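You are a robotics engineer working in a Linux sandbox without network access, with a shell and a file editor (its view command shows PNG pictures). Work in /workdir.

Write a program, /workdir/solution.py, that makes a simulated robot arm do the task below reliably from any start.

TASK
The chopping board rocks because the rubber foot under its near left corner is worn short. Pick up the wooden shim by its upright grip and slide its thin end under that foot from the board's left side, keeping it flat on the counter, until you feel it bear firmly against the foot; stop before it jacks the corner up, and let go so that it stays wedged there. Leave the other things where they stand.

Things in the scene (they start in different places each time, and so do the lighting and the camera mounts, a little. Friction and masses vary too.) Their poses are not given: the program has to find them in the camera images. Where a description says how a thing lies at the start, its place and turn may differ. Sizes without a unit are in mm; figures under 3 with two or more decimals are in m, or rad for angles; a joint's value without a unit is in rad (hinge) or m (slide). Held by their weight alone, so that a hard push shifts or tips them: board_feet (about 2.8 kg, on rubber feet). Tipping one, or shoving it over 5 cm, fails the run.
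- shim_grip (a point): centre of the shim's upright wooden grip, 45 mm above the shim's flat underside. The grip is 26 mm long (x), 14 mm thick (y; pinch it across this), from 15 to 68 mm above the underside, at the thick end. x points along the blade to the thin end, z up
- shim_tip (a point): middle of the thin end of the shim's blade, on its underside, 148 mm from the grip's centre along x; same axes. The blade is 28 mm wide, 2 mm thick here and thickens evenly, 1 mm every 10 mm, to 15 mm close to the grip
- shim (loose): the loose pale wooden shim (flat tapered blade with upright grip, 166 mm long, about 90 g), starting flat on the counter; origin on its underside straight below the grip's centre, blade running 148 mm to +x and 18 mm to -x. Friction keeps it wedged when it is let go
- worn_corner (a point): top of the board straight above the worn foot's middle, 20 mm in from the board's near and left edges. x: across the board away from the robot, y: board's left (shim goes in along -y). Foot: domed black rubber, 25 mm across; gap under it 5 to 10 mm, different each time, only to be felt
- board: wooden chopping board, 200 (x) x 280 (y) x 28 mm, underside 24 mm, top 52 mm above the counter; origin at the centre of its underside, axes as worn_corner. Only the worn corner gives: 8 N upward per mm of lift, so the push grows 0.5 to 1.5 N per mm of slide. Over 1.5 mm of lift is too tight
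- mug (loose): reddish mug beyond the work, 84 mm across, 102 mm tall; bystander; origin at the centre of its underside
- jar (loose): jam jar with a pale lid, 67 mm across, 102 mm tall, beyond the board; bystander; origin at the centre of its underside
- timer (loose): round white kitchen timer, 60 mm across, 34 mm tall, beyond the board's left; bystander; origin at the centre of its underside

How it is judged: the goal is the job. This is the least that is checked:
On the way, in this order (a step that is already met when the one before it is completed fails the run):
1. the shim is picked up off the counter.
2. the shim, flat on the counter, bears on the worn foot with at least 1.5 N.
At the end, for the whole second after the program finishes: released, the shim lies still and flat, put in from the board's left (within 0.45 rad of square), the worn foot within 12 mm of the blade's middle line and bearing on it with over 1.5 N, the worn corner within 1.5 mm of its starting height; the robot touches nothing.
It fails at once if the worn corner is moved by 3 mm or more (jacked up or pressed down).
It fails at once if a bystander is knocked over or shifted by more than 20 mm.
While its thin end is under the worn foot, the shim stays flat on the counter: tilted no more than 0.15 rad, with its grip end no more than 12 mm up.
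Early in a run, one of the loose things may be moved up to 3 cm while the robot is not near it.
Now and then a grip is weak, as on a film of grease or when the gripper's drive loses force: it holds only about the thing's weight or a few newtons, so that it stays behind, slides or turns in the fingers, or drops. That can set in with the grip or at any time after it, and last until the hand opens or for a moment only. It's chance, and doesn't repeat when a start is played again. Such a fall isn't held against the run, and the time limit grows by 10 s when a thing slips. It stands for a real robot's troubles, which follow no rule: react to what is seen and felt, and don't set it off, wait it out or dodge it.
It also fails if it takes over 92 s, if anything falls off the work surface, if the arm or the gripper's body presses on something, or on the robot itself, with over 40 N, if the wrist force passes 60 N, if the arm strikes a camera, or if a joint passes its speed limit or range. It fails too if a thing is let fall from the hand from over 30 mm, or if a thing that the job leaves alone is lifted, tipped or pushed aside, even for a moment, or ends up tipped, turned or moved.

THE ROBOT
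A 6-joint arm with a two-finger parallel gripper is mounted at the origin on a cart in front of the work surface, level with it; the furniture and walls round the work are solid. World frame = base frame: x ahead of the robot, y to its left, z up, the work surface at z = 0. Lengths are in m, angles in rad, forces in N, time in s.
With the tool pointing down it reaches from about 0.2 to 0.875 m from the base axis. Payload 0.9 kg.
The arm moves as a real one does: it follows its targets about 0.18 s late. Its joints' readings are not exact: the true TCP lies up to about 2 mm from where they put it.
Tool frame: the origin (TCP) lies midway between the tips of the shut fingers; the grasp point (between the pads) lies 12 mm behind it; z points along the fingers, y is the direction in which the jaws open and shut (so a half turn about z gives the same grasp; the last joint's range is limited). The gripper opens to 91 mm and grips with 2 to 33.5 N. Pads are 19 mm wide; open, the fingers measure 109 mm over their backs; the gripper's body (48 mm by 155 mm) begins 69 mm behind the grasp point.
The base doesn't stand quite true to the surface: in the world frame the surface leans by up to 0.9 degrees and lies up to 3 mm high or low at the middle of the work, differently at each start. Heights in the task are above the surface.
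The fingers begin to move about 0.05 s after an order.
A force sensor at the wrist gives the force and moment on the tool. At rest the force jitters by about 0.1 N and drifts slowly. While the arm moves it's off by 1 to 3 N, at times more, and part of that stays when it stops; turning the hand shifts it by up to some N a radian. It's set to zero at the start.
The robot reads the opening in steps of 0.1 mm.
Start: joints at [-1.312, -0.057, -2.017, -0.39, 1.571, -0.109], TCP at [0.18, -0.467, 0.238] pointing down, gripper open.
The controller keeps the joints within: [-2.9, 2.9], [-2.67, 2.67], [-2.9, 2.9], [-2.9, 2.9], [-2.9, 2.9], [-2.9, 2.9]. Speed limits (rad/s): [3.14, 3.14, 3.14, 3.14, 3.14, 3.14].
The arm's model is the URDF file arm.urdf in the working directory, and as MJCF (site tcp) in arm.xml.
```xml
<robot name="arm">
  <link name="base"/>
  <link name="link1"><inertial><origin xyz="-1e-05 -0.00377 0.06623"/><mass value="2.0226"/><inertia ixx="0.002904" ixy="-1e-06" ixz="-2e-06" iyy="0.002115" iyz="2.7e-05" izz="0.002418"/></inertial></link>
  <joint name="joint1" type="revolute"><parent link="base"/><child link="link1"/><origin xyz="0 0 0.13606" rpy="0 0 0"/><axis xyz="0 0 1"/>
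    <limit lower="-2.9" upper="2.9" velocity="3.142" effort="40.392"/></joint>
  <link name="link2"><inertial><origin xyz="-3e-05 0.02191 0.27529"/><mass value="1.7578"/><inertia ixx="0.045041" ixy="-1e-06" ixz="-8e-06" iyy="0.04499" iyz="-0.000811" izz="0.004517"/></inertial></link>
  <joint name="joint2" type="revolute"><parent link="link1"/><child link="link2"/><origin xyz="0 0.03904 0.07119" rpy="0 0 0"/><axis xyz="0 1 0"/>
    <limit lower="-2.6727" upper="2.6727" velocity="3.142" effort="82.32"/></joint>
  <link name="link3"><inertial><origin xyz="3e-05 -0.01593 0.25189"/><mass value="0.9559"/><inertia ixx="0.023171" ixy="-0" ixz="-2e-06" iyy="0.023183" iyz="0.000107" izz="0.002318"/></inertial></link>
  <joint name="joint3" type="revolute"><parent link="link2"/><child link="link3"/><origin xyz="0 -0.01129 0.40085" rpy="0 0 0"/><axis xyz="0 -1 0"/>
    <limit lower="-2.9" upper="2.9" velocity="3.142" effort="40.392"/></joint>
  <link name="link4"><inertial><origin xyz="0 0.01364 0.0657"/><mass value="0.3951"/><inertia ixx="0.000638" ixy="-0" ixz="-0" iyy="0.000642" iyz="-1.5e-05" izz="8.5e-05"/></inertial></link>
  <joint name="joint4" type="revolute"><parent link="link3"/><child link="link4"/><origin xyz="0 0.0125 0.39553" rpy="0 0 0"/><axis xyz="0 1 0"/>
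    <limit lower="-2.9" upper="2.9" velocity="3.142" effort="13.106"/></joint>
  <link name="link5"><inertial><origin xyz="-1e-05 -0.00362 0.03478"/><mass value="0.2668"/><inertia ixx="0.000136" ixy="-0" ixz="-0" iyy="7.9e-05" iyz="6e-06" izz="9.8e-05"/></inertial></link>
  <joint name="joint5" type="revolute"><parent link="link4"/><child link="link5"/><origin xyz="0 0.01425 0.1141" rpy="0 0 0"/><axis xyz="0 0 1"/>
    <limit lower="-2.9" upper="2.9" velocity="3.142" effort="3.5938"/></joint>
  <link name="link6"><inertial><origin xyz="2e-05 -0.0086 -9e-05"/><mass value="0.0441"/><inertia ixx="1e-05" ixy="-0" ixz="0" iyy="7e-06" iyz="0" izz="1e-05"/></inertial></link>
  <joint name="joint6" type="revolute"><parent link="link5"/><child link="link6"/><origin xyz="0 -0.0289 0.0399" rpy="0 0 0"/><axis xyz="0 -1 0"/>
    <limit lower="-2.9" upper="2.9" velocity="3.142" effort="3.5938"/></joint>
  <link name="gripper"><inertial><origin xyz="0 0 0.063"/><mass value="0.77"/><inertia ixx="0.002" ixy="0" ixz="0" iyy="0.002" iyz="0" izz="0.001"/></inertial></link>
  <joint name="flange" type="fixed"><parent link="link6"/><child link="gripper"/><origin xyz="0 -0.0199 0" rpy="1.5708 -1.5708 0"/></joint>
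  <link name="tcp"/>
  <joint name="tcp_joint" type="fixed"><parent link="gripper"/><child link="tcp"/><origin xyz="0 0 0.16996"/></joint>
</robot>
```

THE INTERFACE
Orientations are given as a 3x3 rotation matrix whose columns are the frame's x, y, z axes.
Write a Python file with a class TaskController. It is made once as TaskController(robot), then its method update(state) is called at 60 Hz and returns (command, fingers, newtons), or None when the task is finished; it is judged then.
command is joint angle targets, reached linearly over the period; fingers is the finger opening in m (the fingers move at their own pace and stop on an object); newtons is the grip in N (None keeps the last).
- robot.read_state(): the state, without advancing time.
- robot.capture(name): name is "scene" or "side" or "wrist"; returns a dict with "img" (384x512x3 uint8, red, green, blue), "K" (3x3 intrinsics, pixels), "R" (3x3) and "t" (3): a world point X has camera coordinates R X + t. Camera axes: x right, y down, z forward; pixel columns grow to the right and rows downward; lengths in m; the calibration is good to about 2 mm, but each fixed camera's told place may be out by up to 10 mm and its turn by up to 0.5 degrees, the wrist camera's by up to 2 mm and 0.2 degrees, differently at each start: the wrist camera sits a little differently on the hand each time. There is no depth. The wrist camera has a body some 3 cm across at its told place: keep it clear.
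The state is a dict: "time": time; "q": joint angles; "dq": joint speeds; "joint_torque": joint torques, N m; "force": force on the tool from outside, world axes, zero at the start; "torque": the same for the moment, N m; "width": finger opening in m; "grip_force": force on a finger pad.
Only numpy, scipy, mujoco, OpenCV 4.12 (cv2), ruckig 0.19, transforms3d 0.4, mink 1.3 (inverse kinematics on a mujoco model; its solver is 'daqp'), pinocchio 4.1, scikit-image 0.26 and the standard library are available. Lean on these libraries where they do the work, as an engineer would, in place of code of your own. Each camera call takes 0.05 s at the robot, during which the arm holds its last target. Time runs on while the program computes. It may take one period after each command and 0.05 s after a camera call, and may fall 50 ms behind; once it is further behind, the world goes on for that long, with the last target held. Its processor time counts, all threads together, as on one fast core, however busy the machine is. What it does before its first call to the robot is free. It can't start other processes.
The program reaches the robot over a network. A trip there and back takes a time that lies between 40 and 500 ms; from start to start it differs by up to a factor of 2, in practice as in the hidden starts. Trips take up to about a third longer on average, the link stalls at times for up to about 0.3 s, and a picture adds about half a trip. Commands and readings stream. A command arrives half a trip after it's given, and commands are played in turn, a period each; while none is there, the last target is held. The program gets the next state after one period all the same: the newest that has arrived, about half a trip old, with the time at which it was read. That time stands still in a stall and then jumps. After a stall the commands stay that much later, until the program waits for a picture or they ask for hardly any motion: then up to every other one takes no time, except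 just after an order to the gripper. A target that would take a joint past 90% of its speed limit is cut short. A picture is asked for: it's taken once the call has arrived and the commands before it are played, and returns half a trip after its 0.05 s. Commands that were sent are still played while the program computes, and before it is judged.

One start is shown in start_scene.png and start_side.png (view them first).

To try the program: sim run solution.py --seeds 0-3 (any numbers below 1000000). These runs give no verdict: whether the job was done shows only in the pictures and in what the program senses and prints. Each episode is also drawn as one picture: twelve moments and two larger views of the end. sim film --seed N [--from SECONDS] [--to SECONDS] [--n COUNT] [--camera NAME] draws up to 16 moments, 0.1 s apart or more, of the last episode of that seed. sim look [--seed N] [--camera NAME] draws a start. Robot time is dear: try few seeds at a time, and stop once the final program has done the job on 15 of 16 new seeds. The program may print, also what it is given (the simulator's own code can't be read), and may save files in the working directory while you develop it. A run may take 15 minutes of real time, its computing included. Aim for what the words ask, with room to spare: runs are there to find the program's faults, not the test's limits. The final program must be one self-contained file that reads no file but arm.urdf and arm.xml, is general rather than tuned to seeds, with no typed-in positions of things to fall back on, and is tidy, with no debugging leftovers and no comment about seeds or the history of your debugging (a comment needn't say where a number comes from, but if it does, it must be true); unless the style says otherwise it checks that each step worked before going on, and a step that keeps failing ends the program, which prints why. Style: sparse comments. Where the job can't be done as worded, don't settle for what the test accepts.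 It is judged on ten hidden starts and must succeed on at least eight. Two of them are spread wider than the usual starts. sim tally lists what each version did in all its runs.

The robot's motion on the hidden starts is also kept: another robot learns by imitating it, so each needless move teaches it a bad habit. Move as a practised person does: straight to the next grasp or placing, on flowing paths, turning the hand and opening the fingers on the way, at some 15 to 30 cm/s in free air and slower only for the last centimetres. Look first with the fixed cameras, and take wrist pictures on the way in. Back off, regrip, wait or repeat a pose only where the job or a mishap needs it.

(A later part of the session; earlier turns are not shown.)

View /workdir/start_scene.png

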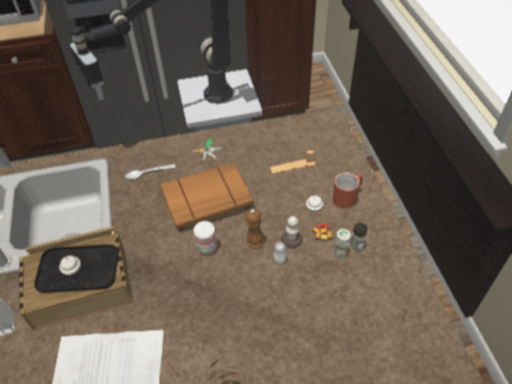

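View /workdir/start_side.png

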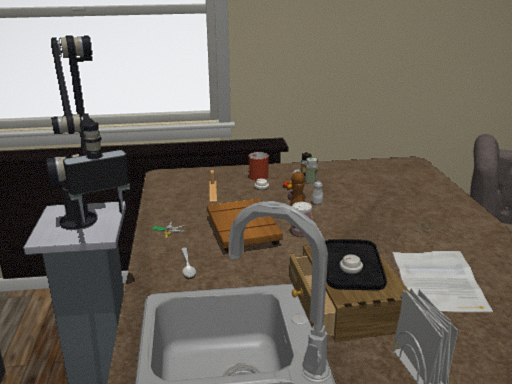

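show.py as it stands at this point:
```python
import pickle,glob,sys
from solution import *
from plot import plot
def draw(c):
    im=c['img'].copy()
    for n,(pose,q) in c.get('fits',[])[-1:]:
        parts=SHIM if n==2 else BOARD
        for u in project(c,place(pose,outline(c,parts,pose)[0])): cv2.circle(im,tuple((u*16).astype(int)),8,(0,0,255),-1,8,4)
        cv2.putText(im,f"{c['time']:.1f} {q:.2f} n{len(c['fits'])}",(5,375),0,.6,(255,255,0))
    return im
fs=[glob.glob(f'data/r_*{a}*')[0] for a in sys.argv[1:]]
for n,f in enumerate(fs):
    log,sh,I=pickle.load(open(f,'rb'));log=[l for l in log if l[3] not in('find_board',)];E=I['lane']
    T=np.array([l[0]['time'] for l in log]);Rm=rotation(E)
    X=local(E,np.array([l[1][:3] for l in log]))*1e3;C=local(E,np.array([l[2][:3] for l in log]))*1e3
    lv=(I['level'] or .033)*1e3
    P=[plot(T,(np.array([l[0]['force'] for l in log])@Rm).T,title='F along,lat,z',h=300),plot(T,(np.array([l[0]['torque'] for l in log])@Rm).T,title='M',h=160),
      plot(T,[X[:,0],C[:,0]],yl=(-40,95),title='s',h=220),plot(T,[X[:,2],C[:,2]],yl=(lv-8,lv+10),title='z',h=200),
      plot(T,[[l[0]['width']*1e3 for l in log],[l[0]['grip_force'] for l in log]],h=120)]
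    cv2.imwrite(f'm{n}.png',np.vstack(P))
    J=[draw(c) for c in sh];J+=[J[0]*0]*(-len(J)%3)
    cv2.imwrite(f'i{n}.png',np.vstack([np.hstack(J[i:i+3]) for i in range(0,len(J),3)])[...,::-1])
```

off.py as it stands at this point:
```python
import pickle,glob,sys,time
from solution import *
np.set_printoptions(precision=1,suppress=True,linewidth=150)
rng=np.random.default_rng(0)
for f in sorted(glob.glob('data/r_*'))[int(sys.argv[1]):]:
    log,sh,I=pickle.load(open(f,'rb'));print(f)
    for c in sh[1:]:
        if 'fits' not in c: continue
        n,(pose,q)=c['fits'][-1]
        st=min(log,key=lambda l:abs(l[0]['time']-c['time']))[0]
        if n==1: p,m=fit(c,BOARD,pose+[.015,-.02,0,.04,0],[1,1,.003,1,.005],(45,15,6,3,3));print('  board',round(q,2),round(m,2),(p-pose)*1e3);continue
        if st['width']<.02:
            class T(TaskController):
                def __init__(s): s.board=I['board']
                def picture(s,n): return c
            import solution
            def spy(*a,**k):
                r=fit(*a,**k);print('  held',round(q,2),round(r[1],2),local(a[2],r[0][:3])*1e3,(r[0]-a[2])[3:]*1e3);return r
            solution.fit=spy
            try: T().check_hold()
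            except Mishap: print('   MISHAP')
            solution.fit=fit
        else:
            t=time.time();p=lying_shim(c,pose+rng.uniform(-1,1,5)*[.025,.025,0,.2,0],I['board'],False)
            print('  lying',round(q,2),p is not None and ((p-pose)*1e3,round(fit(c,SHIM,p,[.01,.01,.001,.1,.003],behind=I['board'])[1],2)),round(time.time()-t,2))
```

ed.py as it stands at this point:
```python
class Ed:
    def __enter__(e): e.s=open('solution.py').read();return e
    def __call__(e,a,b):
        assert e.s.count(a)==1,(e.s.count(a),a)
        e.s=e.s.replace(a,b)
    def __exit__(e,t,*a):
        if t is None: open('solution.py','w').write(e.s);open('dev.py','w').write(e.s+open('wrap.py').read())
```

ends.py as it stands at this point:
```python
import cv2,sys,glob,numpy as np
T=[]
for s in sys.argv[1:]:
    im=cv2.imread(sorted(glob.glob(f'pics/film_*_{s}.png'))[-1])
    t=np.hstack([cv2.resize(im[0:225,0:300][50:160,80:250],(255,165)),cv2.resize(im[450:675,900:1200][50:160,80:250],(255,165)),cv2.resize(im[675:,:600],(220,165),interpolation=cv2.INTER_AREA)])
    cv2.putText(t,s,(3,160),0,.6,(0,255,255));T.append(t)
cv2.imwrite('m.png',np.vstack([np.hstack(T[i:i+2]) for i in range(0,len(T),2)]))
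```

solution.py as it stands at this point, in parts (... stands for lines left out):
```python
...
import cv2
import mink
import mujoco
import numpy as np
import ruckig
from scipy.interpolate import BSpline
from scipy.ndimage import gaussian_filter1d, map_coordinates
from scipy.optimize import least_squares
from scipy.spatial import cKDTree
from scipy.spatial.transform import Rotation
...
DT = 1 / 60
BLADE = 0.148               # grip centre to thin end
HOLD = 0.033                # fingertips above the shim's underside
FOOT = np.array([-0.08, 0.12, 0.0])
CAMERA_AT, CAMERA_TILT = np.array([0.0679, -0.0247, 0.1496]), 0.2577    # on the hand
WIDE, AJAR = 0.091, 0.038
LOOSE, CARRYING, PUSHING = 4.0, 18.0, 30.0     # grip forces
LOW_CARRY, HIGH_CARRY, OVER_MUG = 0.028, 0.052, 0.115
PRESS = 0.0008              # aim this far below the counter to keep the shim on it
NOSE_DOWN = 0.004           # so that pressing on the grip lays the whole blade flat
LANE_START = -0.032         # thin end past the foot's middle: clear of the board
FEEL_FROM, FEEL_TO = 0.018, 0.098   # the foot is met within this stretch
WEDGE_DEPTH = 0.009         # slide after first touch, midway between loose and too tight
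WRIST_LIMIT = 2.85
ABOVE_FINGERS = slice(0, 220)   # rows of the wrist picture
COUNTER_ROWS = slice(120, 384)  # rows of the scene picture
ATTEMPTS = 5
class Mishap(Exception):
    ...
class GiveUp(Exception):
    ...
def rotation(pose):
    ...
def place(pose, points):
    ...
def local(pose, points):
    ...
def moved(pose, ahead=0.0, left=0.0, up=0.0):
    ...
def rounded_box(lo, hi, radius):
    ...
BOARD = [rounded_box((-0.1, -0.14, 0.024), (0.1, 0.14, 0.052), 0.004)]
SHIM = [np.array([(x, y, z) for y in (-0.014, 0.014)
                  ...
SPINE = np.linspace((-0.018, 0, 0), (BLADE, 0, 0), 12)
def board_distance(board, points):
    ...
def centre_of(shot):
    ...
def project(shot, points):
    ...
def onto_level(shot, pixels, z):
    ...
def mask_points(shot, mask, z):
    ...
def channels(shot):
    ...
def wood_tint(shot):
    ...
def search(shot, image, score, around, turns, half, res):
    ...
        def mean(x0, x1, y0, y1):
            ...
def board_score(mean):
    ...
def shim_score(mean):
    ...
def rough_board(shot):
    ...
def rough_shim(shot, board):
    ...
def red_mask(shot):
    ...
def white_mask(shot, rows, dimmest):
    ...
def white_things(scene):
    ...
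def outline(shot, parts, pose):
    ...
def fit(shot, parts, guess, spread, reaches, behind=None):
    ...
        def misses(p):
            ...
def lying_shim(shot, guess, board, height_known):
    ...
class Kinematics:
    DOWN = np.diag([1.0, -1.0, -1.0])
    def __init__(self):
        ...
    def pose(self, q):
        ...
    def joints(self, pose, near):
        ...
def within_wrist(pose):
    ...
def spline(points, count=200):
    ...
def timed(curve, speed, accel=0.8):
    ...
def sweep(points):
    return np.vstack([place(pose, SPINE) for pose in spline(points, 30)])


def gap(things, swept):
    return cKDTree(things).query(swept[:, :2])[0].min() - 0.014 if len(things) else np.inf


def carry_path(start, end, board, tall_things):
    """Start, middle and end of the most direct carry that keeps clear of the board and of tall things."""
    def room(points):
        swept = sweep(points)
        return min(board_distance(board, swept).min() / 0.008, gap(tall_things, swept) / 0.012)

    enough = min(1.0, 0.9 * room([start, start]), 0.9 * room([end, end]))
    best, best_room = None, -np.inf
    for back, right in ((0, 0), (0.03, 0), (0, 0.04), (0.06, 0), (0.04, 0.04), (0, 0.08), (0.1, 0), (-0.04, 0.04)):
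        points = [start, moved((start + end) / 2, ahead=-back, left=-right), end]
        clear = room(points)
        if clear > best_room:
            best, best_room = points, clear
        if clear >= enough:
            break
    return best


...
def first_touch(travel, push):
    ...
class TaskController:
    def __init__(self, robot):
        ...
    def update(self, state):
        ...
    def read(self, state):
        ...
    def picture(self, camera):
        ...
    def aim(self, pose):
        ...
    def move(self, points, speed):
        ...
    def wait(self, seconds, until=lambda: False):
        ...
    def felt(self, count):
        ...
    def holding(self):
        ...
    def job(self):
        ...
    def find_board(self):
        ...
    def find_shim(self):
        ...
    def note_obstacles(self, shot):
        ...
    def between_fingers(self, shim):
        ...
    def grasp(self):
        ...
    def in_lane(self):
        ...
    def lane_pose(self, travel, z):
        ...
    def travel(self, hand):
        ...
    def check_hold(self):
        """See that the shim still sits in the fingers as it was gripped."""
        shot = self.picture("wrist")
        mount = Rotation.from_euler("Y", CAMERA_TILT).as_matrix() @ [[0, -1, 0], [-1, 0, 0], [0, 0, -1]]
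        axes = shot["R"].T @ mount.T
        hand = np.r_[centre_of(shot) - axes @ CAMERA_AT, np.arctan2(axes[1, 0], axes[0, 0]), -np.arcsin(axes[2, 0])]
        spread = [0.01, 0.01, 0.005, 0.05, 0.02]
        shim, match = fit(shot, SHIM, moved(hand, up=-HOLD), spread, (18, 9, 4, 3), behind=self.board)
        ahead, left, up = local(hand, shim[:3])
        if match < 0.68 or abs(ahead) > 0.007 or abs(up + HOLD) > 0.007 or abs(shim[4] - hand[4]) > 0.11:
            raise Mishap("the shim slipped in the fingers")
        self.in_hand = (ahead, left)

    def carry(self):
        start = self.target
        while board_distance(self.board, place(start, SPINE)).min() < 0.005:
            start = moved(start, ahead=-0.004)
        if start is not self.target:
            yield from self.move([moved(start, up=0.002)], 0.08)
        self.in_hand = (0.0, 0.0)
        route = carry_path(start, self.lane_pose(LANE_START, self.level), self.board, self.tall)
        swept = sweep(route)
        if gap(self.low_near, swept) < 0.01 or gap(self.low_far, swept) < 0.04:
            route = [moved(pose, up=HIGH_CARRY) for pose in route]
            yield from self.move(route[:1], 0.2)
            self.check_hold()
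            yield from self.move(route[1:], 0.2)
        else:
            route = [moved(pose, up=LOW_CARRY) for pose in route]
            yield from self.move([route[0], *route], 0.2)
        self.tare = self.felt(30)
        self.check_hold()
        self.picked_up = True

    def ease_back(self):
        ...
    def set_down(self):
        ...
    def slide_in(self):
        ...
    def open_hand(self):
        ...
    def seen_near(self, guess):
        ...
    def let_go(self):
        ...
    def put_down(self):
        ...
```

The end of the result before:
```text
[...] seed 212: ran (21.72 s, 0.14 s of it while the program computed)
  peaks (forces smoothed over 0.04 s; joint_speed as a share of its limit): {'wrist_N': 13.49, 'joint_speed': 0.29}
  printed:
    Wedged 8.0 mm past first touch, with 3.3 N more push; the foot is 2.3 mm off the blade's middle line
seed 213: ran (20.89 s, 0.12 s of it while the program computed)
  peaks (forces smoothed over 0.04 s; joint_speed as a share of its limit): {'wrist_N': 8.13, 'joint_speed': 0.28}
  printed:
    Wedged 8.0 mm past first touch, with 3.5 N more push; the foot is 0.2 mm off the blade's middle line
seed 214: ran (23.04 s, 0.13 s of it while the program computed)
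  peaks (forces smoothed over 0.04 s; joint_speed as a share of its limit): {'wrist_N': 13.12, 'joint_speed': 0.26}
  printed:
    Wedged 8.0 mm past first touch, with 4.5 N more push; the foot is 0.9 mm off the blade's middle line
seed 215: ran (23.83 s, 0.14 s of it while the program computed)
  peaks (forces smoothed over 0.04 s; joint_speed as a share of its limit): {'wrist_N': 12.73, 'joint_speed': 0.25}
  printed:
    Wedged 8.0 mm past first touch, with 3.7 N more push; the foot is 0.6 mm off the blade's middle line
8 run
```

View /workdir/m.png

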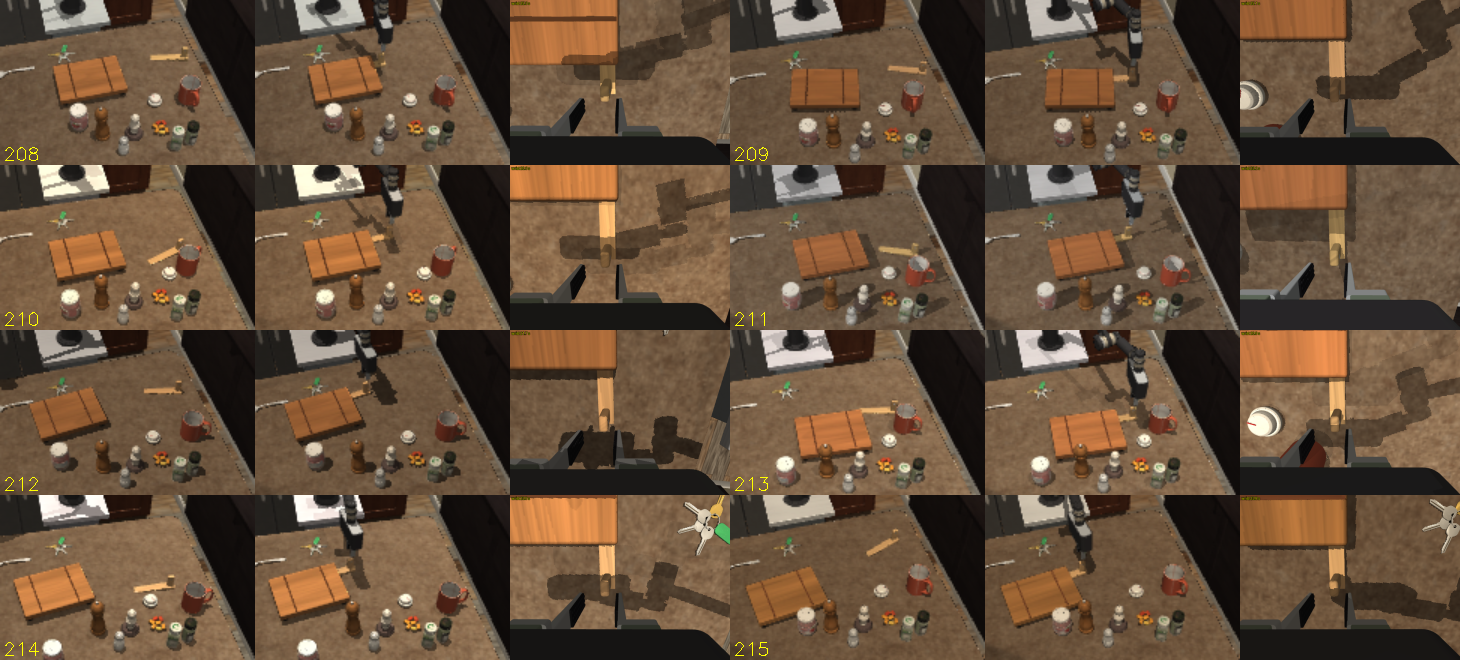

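```bash
cd /workdir; a=$(sim film --seed 209 --from 7.6 --to 12.5 --n 8 --camera wrist | awk '{print $NF}'); b=$(sim film --seed 213 --from 5.5 --to 12 --n 8 --camera wrist| awk '{print $NF}'); python -c "
import cv2,numpy as np
cv2.imwrite('m.png',np.vstack([cv2.imread('$a')[:450],cv2.imread('$b')[:450]]))"; sim tally solution.py | tail -8; grep -nE "open\(|pickle|seed|print" solution.py
```

View /workdir/m.png

```text
version 8, t_ramp.py: 1 runs, on seeds 20; peak wrist force 8 N, highest fall 0 mm, largest shift of a thing to be left alone 0 mm
version 9, t_blip.py: 1 runs, on seeds 22; peak wrist force 11 N, highest fall 0 mm, largest shift of a thing to be left alone 0 mm
version 10, t_drop.py: 1 runs, on seeds 4; peak wrist force 10 N, highest fall 14 mm, largest shift of a thing to be left alone 0 mm
version 11, t_ramp.py: 1 runs, on seeds 20; peak wrist force 8 N, highest fall 0 mm, largest shift of a thing to be left alone 0 mm
version 12, t_land.py: 1 runs, on seeds 5; peak wrist force 8 N, highest fall 0 mm, largest shift of a thing to be left alone 0 mm
version 13, t_carry.py: 1 runs, on seeds 15; peak wrist force 8 N, highest fall 0 mm, largest shift of a thing to be left alone 0 mm
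version 14, dev.py: 6 runs, on seeds 100-105; peak wrist force 17 N, highest fall 0 mm, largest shift of a thing to be left alone 0 mm
version 15, solution.py as it stands: 16 runs, on seeds 200-215; peak wrist force 14 N, highest fall 0 mm, largest shift of a thing to be left alone 0 mm
383:            print(f"Stopped: {reason}")
436:                print(f"Wedged {1000 * depth:.1f} mm past first touch, with {rise:.1f} N more push; "
440:                print(f"At {self.state['time']:.1f} s {mishap}; trying again")
```

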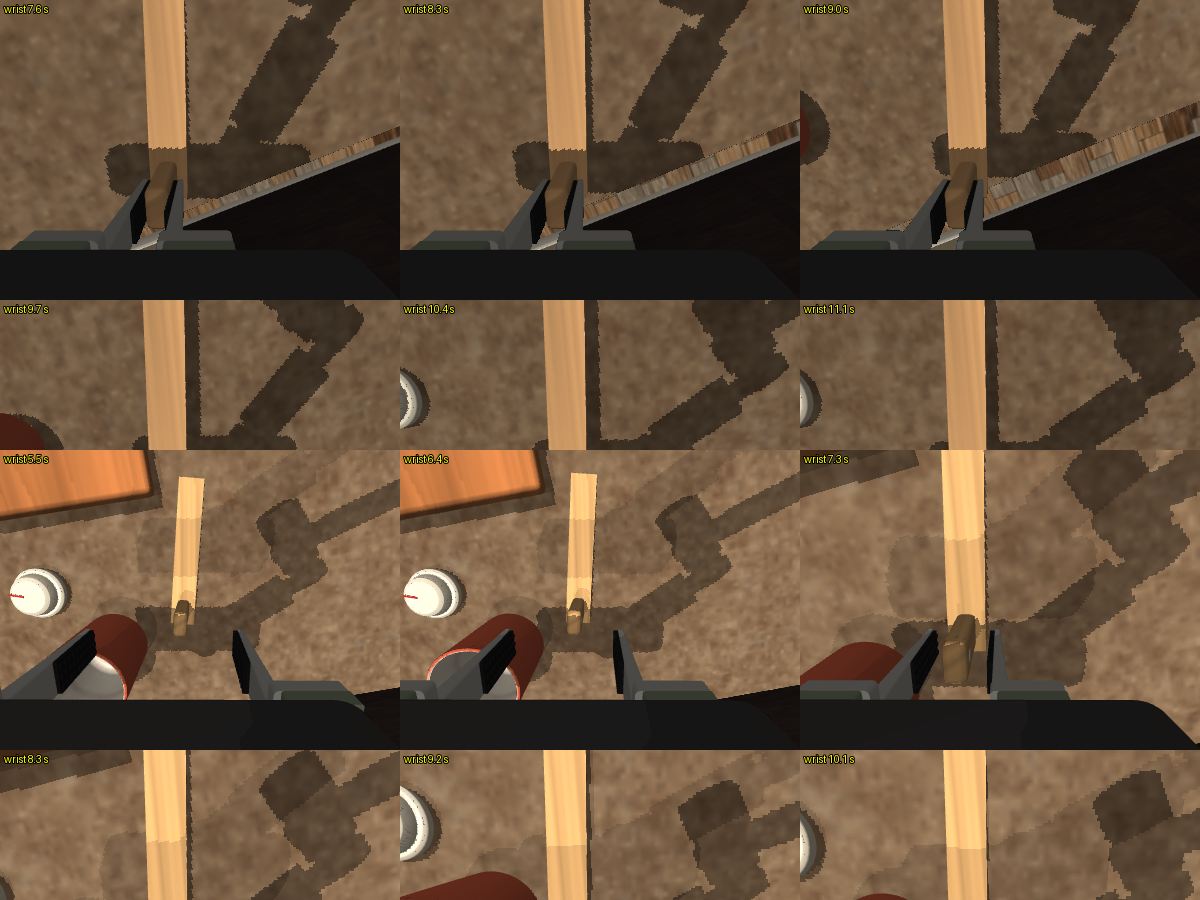

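```bash
cd /workdir; cat solution.py wrap.py > dev.py; sim run dev.py --seeds 209; f=$(ls -t data/r_* | head -1); python show.py $(basename $f .pkl | cut -c3-); python off.py -1; python - <<E
import pickle
from solution import *
log,sh,I=pickle.load(open('$f','rb'))
T=[np.clip((wood_tint(c)-np.median(wood_tint(c)[:220]))*1200+80,0,255).astype(np.uint8) for c in sh[2:5]]
cv2.imwrite('m.png',np.vstack([np.dstack([np.hstack(T)]*3),np.hstack([c['img'][...,::-1] for c in sh[2:5]])]))
E
```

View /workdir/m.png

```text
seed 209: ran (20.65 s, 0.13 s of it while the program computed)
  peaks (forces smoothed over 0.04 s; joint_speed as a share of its limit): {'wrist_N': 7.04, 'joint_speed': 0.32}
  printed:
    Wedged 8.0 mm past first touch, with 2.9 N more push; the foot is 0.4 mm off the blade's middle line
    data/r_1799218961.83.pkl find_board@0.3 find_shim@3.8 grasp@5.8 carry@7.5 set_down@10.3 slide_in@12.0 let_go@17.2 @19.2
    match [0.99, 0.88, 0.87, 0.96, 0.97, 0.97] in_hand [ 1.9 -0.3]
    knee 38.3 depth 8.4 top 46.7 rise 2.9 seen 46.6 47.3 lateral 0.4 yaw 0.006
seed 209 drawn, picture: /workdir/pics/film_46_209.png
1 run
data/r_1799218961.83.pkl
  board 0.99 0.99 [-0.  -0.   0.1  0.2  1.4]
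Traceback (most recent call last):
  File "/workdir/off.py", line 25, in <module>
    print('  lying',round(q,2),p is not None and ((p-pose)*1e3,round(fit(c,SHIM,p,[.01,.01,.001,.1,.003],behind=I['board'])[1],2)),round(time.time()-t,2))
                                                                     ~~~^^^^^^^^^^^^^^^^^^^^^^^^^^^^^^^^^^^^^^^^^^^^^^^^^^^
TypeError: fit() missing 1 required positional argument: 'reaches'
```

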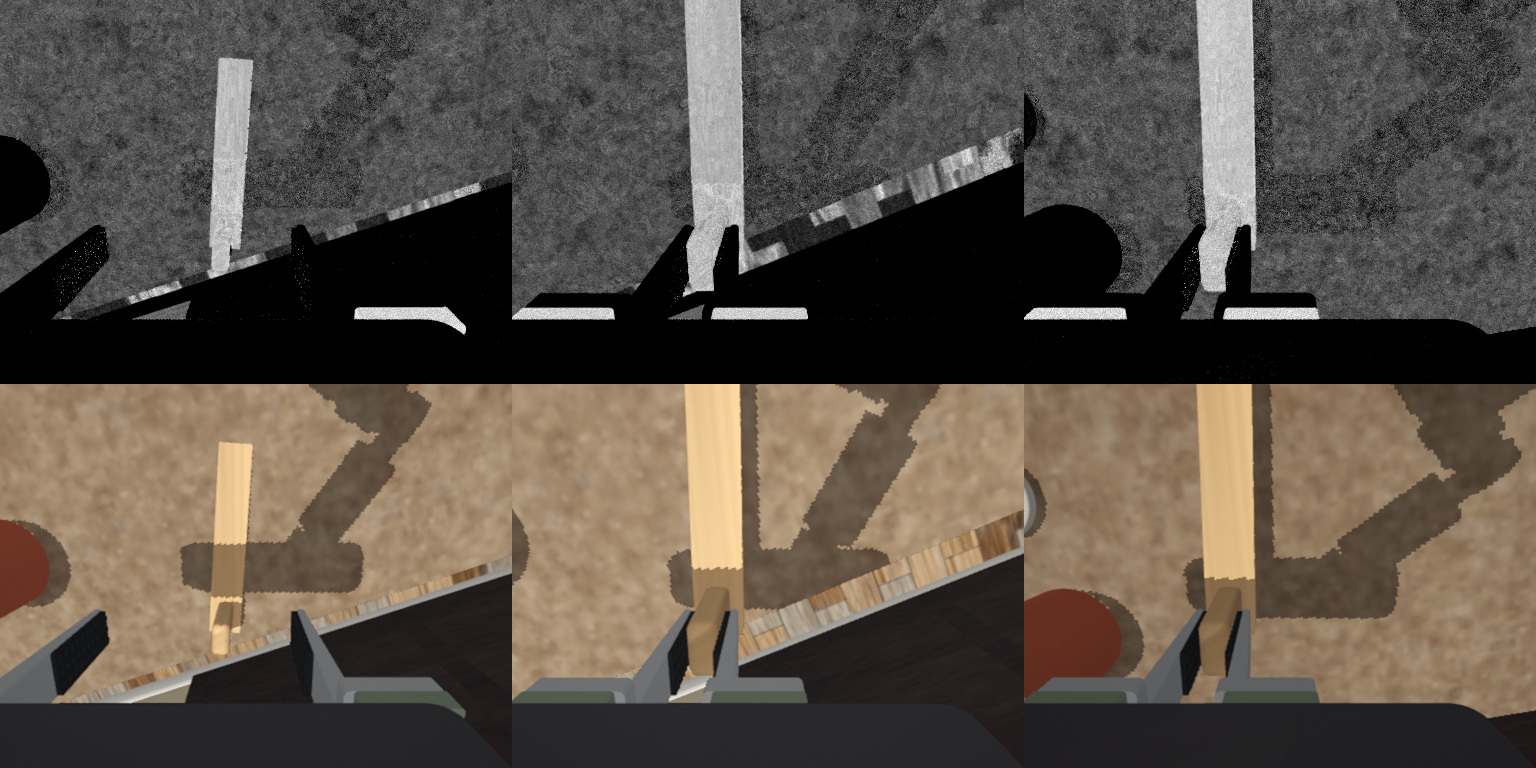

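```bash
cd /workdir; sed -i 's/\[.01,.01,.001,.1,.003\],behind/[.01,.01,.001,.1,.003],(10,6,3,3),behind/' off.py; python off.py -1; python - <<'E'
import pickle,glob,solution
from solution import *
log,sh,I=pickle.load(open(sorted(glob.glob('data/r_*'))[-1],'rb'));rng=np.random.default_rng(1)
for c0 in sh[3:5]:
  out=[]
  for i in range(25):
    c=dict(c0);c['img']=np.clip(c0['img']+rng.normal(0,1.5,c0['img'].shape),0,255).round().astype(np.uint8)
    class T(TaskController):
        def __init__(s): s.board=I['board']
        def picture(s,n): return c
    def spy(*a,**k):
        r=fit(*a,**k);out.append([r[1],*local(a[2],r[0][:3])*1e3,(r[0]-a[2])[4]]);return r
    solution.fit=spy
    try: T().check_hold()
    except Mishap: print('mishap')
  print(np.min(out,0).round(2),np.max(out,0).round(2))
E
```

```text
data/r_1799218961.83.pkl
  board 0.99 0.99 [-0.  -0.   0.1  0.2  1.4]
  lying 0.88 (array([-0. ,  0. ,  0.2,  0. ,  0.3]), np.float64(0.89)) 0.07
  held 0.87 0.87 [ 3.2 -0.5 -5.9] [  1. -33.]
  held 0.96 0.96 [ 1.9 -0.3 -6.7] [  2.4 -27.1]
  lying 0.97 (array([ 0.1,  0.1, -0.2, -0.3, -0.1]), np.float64(0.97)) 0.22
  lying 0.97 (array([-0.1, -0.3,  0.8, -0. ,  0.3]), np.float64(0.97)) 0.18
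mishap
mishap
mishap
[ 0.42 -8.98 -2.01 -6.67 -0.05] [ 0.94  3.83 -0.38  2.13  0.06]
mishap
mishap
[ 0.85  1.6  -0.48 -7.22 -0.05] [ 0.94  3.16 -0.18 -5.79 -0.02]
```

```bash
cd /workdir; cp solution.py v15.bak; python - <<'E'
from ed import Ed
with Ed() as rep:
  rep('''def carry_path(''','''def in_the_way(things, swept, margin):
    """Whether a carry closes in on any of these points and comes within a margin of it."""
    nearest, at_first = (cKDTree(points[:, :2]).query(things)[0] for points in (swept, swept[:len(SPINE)]))
    return np.any((nearest < margin + 0.014) & (nearest < at_first - 0.003))


def carry_path(''')
  rep("if gap(self.low_near, swept) < 0.01 or gap(self.low_far, swept) < 0.04:","if in_the_way(self.low_near, swept, 0.01) or in_the_way(self.low_far, swept, 0.04):")
  rep('''"""See that the shim still sits in the fingers as it was gripped."""''','''"""See that the shim still sits in the fingers as it was gripped; returns how low it hangs."""''')
  rep('''        if match < 0.68 or abs(ahead) > 0.007 or abs(up + HOLD) > 0.007 or abs(shim[4] - hand[4]) > 0.11:
            raise Mishap("the shim slipped in the fingers")
        self.in_hand = (ahead, left)
''','''        sag = -up - HOLD
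        if match < 0.68 or abs(ahead) > 0.007 or not -0.007 < sag < 0.011 or abs(shim[4] - hand[4]) > 0.11:
            raise Mishap("the shim slipped in the fingers")
        self.in_hand = (ahead, left)
        return sag
''')
  rep('''        self.check_hold()
        self.picked_up = True''','''        self.level += max(0.0, self.check_hold() - 0.007)
        self.picked_up = True''')
E
python - <<'E'
import pickle,glob
from solution import *
print(in_the_way(np.zeros((0,2)),sweep([np.zeros(5),np.ones(5)]),.01))
for f in sorted(glob.glob('data/r_*'))[4:]:
    log,sh,I=pickle.load(open(f,'rb'))
    L=[l[2] for l in log if l[3]=='carry'];sw=sweep([L[0],L[-1]])
    print(f[-11:],[ (round(gap(I[k],sw),3),bool(in_the_way(I[k],sw,m))) for k,m in(('low_near',.01),('low_far',.04))])
E
sim run solution.py --seeds 300-307 | grep -v drawn; python ends.py $(seq 300 307)
```

View /workdir/m.png

```text
False
7945.58.pkl [(np.float64(-0.014), True), (np.float64(0.056), False)]
7950.80.pkl [(np.float64(0.003), False), (np.float64(0.0), True)]
8053.28.pkl [(inf, False), (np.float64(0.003), False)]
8123.78.pkl [(np.float64(0.225), False), (np.float64(0.048), False)]
8149.18.pkl [(np.float64(0.081), False), (np.float64(0.059), False)]
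8211.84.pkl [(np.float64(0.098), False), (np.float64(0.071), False)]
8385.95.pkl [(np.float64(0.225), False), (np.float64(0.048), False)]
8418.10.pkl [(np.float64(0.125), False), (np.float64(0.065), False)]
8446.43.pkl [(np.float64(0.041), False), (np.float64(0.102), False)]
8515.12.pkl [(np.float64(0.171), False), (np.float64(0.047), False)]
8515.44.pkl [(np.float64(0.142), False), (np.float64(0.073), False)]
8518.08.pkl [(np.float64(0.101), False), (np.float64(0.074), False)]
8528.41.pkl [(np.float64(0.071), False), (np.float64(0.048), False)]
8535.03.pkl [(np.float64(0.063), False), (np.float64(0.089), False)]
8537.16.pkl [(np.float64(0.08), False), (np.float64(0.144), False)]
8961.83.pkl [(np.float64(0.125), False), (np.float64(0.037), False)]
seed 300: ran (22.29 s, 0.14 s of it while the program computed)
  peaks (forces smoothed over 0.04 s; joint_speed as a share of its limit): {'wrist_N': 11.59, 'joint_speed': 0.31}
  printed:
    Wedged 8.0 mm past first touch, with 4.2 N more push; the foot is 0.6 mm off the blade's middle line
seed 301: ran (23.01 s, 0.12 s of it while the program computed)
  peaks (forces smoothed over 0.04 s; joint_speed as a share of its limit): {'wrist_N': 9.16, 'joint_speed': 0.43}
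  printed:
    Wedged 8.0 mm past first touch, with 3.8 N more push; the foot is 0.7 mm off the blade's middle line
seed 302: ran (21.08 s, 0.14 s of it while the program computed)
  peaks (forces smoothed over 0.04 s; joint_speed as a share of its limit): {'wrist_N': 10.87, 'joint_speed': 0.3}
  printed:
    Wedged 8.0 mm past first touch, with 3.9 N more push; the foot is 1.0 mm off the blade's middle line
seed 303: ran (23.6 s, 0.14 s of it while the program computed)
  peaks (forces smoothed over 0.04 s; joint_speed as a share of its limit): {'wrist_N': 9.33, 'joint_speed': 0.29}
  printed:
    Wedged 8.0 mm past first touch, with 3.5 N more push; the foot is 0.4 mm off the blade's middle line
seed 304: ran (20.44 s, 0.13 s of it while the program computed)
  peaks (forces smoothed over 0.04 s; joint_speed as a share of its limit): {'wrist_N': 10.89, 'joint_speed': 0.28}
  printed:
    Wedged 8.0 mm past first touch, with 4.3 N more push; the foot is 0.9 mm off the blade's middle line
seed 305: ran (20.32 s, 0.13 s of it while the program computed)
  peaks (forces smoothed over 0.04 s; joint_speed as a share of its limit): {'wrist_N': 10.05, 'joint_speed': 0.31}
  printed:
    Wedged 8.0 mm past first touch, with 3.0 N more push; the foot is 0.7 mm off the blade's middle line
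seed 306: ran (24.85 s, 0.13 s of it while the program computed)
  peaks (forces smoothed over 0.04 s; joint_speed as a share of its limit): {'wrist_N': 13.6, 'joint_speed': 0.32}
  printed:
    Wedged 8.0 mm past first touch, with 4.8 N more push; the foot is 1.4 mm off the blade's middle line
seed 307: ran (28.92 s, 0.22 s of it while the program computed)
  peaks (forces smoothed over 0.04 s; joint_speed as a share of its limit): {'wrist_N': 13.47, 'joint_speed': 0.31}
  printed:
    At 10.2 s the shim slipped in the fingers; trying again
    Wedged 8.0 mm past first touch, with 3.8 N more push; the foot is 0.8 mm off the blade's middle line
8 run
```

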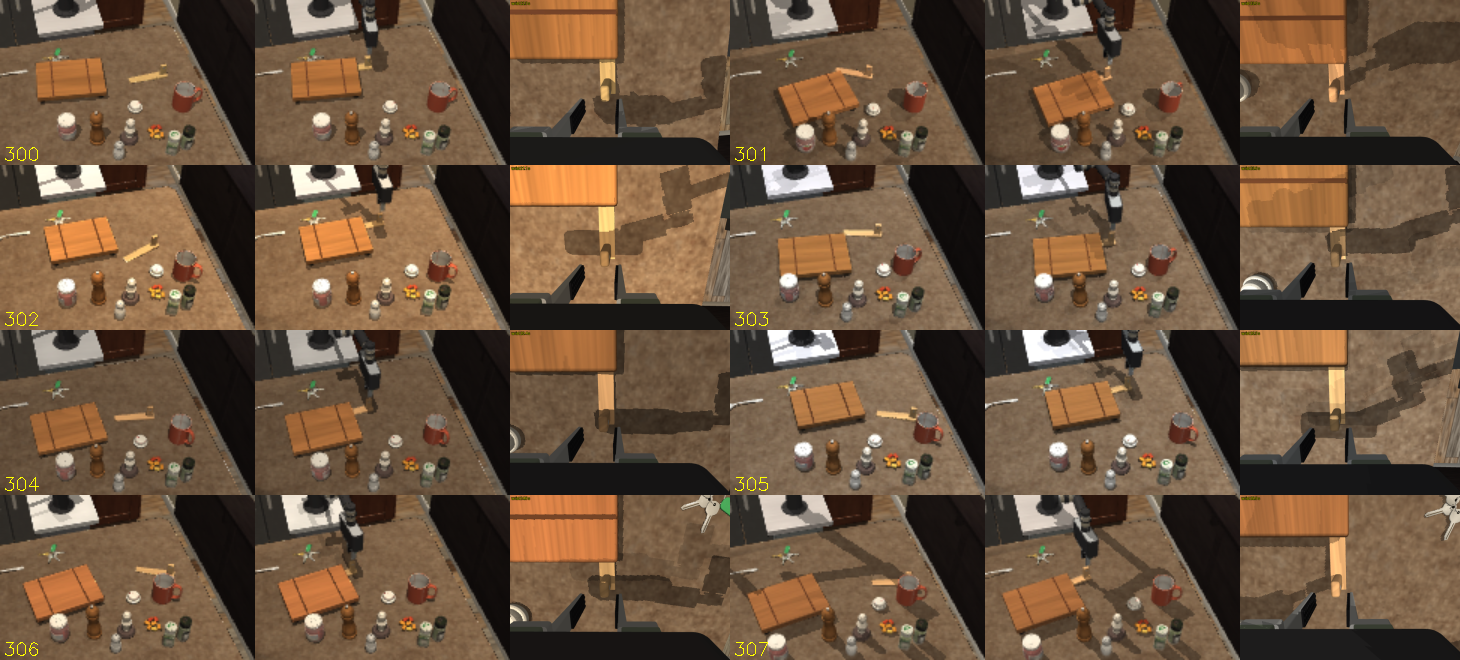

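```bash
cd /workdir; cp $(sim film --seed 307 --from 7.6 --to 13.6 --n 16 --camera wrist | awk '{print $NF}') m2.png; sim run solution.py --seeds 308-315 | grep -v drawn; python ends.py $(seq 308 315); sim tally | tail -20
```

View /workdir/m2.png

View /workdir/m.png

```text
seed 308: ran (22.47 s, 0.13 s of it while the program computed)
  peaks (forces smoothed over 0.04 s; joint_speed as a share of its limit): {'wrist_N': 10.57, 'joint_speed': 0.28}
  printed:
    Wedged 8.0 mm past first touch, with 3.6 N more push; the foot is 2.4 mm off the blade's middle line
seed 309: ran (22.17 s, 0.13 s of it while the program computed)
  peaks (forces smoothed over 0.04 s; joint_speed as a share of its limit): {'wrist_N': 12.38, 'joint_speed': 0.26}
  printed:
    Wedged 8.0 mm past first touch, with 5.0 N more push; the foot is 1.3 mm off the blade's middle line
seed 310: ran (21.1 s, 0.13 s of it while the program computed)
  peaks (forces smoothed over 0.04 s; joint_speed as a share of its limit): {'wrist_N': 8.01, 'joint_speed': 0.29}
  printed:
    Wedged 8.0 mm past first touch, with 3.0 N more push; the foot is 0.0 mm off the blade's middle line
seed 311: ran (21.63 s, 0.13 s of it while the program computed)
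  peaks (forces smoothed over 0.04 s; joint_speed as a share of its limit): {'wrist_N': 10.35, 'joint_speed': 0.29}
  printed:
    Wedged 8.0 mm past first touch, with 4.5 N more push; the foot is 1.4 mm off the blade's middle line
seed 312: ran (24.1 s, 0.13 s of it while the program computed)
  peaks (forces smoothed over 0.04 s; joint_speed as a share of its limit): {'wrist_N': 9.59, 'joint_speed': 0.34}
  printed:
    Wedged 8.0 mm past first touch, with 3.4 N more push; the foot is 0.2 mm off the blade's middle line
seed 313: ran (22.53 s, 0.14 s of it while the program computed)
  peaks (forces smoothed over 0.04 s; joint_speed as a share of its limit): {'wrist_N': 8.56, 'joint_speed': 0.29}
  printed:
    Wedged 8.0 mm past first touch, with 3.4 N more push; the foot is 1.8 mm off the blade's middle line
seed 314: ran (21.21 s, 0.12 s of it while the program computed)
  peaks (forces smoothed over 0.04 s; joint_speed as a share of its limit): {'wrist_N': 9.66, 'joint_speed': 0.27}
  printed:
    Wedged 8.0 mm past first touch, with 4.3 N more push; the foot is 1.2 mm off the blade's middle line
seed 315: ran (12.72 s, 1.28 s of it while the program computed)
  peaks (forces smoothed over 0.04 s; joint_speed as a share of its limit): {'wrist_N': 0.65, 'joint_speed': 0.41}
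  printed:
    Stopped: the shim was not found lying flat on the counter
8 run
versions 1-5: 12 runs
version 6, dev.py: 4 runs, on seeds 20-23; peak wrist force 11 N, highest fall 0 mm, largest shift of a thing to be left alone 0 mm
version 7, t.py: 1 runs, on seeds 3; peak wrist force 10 N, highest fall 0 mm, largest shift of a thing to be left alone 0 mm
version 8, t_ramp.py: 1 runs, on seeds 20; peak wrist force 8 N, highest fall 0 mm, largest shift of a thing to be left alone 0 mm
version 9, t_blip.py: 1 runs, on seeds 22; peak wrist force 11 N, highest fall 0 mm, largest shift of a thing to be left alone 0 mm
version 10, t_drop.py: 1 runs, on seeds 4; peak wrist force 10 N, highest fall 14 mm, largest shift of a thing to be left alone 0 mm
version 11, t_ramp.py: 1 runs, on seeds 20; peak wrist force 8 N, highest fall 0 mm, largest shift of a thing to be left alone 0 mm
version 12, t_land.py: 1 runs, on seeds 5; peak wrist force 8 N, highest fall 0 mm, largest shift of a thing to be left alone 0 mm
version 13, t_carry.py: 1 runs, on seeds 15; peak wrist force 8 N, highest fall 0 mm, largest shift of a thing to be left alone 0 mm
version 14, dev.py: 6 runs, on seeds 100-105; peak wrist force 17 N, highest fall 0 mm, largest shift of a thing to be left alone 0 mm
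version 15, solution.py: 16 runs, on seeds 200-215; peak wrist force 14 N, highest fall 0 mm, largest shift of a thing to be left alone 0 mm
version 16, dev.py: 1 runs, on seeds 209; peak wrist force 7 N, highest fall 0 mm, largest shift of a thing to be left alone 0 mm
version 17, solution.py as it stands: 16 runs, on seeds 300-315; peak wrist force 14 N, highest fall 0 mm, largest shift of a thing to be left alone 0 mm
```

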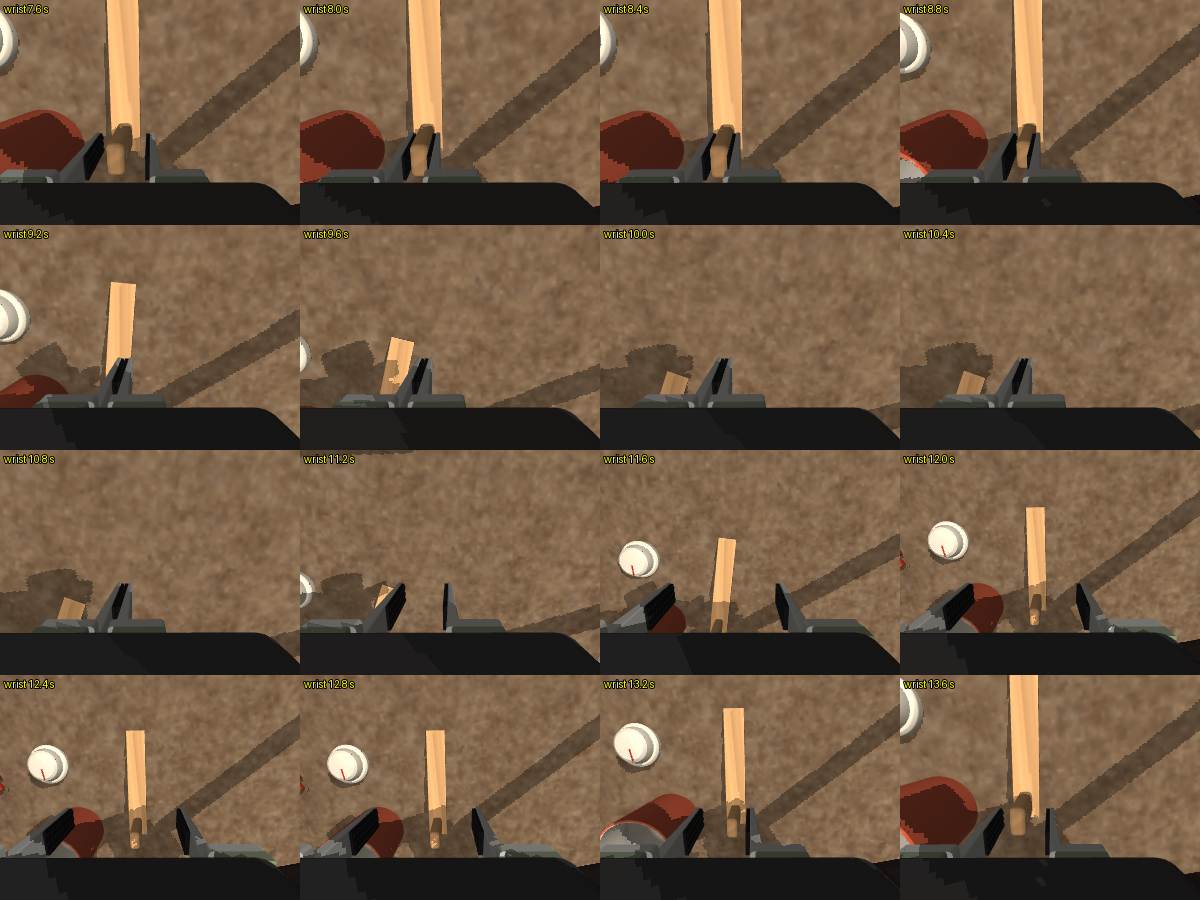

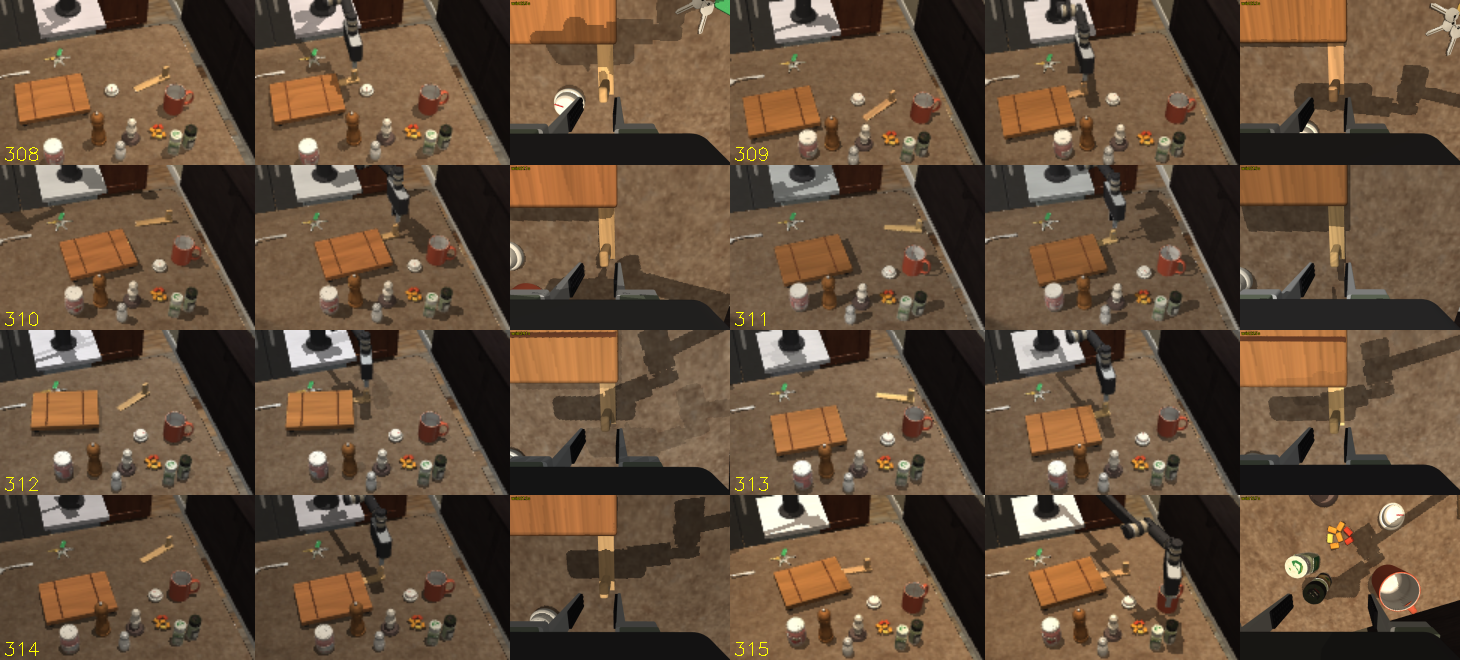

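```bash
cd /workdir; cat solution.py wrap.py > dev.py; sim run dev.py --seeds 315 | cut -c1-200; f=$(ls -t data/r_* | head -1); python - <<E
import pickle
from solution import *
log,sh,I=pickle.load(open('$f','rb'))
c=sh[0];b=rough_board(c);print(b,rough_shim(c,b),[(s['name'],[round(x[1][1],2) for x in s.get('fits',[])]) for s in sh])
r,g,bl=channels(c)
A=[np.dstack([np.clip((g-.8*bl)*2,0,255).astype(np.uint8)]*3),c['img'][...,::-1]]
top=np.hstack([cv2.resize(a[120:264,160:416],None,fx=3,fy=3) for a in A])
T=np.clip((wood_tint(sh[2])-np.median(wood_tint(sh[2])[:220]))*1200+80,0,255).astype(np.uint8)
cv2.imwrite('m.png',np.vstack([top,np.hstack([sh[2]['img'][...,::-1],np.dstack([T]*3),sh[3]['img'][...,::-1]])]))
E
```

View /workdir/m.png

```text
seed 315: ran (12.78 s, 1.31 s of it while the program computed)
  peaks (forces smoothed over 0.04 s; joint_speed as a share of its limit): {'wrist_N': 0.66, 'joint_speed': 0.41}
  printed:
    Stopped: the shim was not found lying flat on the counter
    data/r_1799219186.96.pkl find_board@0.4 find_shim@4.0 @11.2
    match [1.0, 0.11, 0.09, 0.11] in_hand 0.0
seed 315 drawn, picture: /workdir/pics/film_63_315.png
1 run
[ 0.54597335 -0.00945087  0.          0.1         0.        ] [ 0.86282018  0.33495115  0.         -1.83079633  0.        ] [('scene', []), ('wrist', [np.float64(1.0)]), ('wrist', [np.float64(0.22), np.float64(0.17), np.float64(0.16), np.float64(0.15), np.float64(0.15), np.float64(0.23), np.float64(0.22), np.float64(0.23), np.float64(0.23), np.float64(0.13), np.float64(0.29), np.float64(0.3), np.float64(0.37), np.float64(0.16), np.float64(0.15), np.float64(0.11)]), ('wrist', [np.float64(0.19), np.float64(0.13), np.float64(0.1), np.float64(0.15), np.float64(0.22), np.float64(0.18), np.float64(0.19), np.float64(0.29), np.float64(0.15), np.float64(0.2), 0.0, np.float64(0.21), np.float64(0.31), 0.0, np.float64(0.18), np.float64(0.09)]), ('scene', []), ('wrist', [np.float64(0.2), np.float64(0.14), np.float64(0.14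), 0.0, np.float64(0.2), np.float64(0.18), np.float64(0.2), np.float64(0.29), np.float64(0.17), np.float64(0.29), np.float64(0.25), np.float64(0.32), np.float64(0.32), 0.0, np.float64(0.14), np.float64(0.11)]), ('scene', [])]
```

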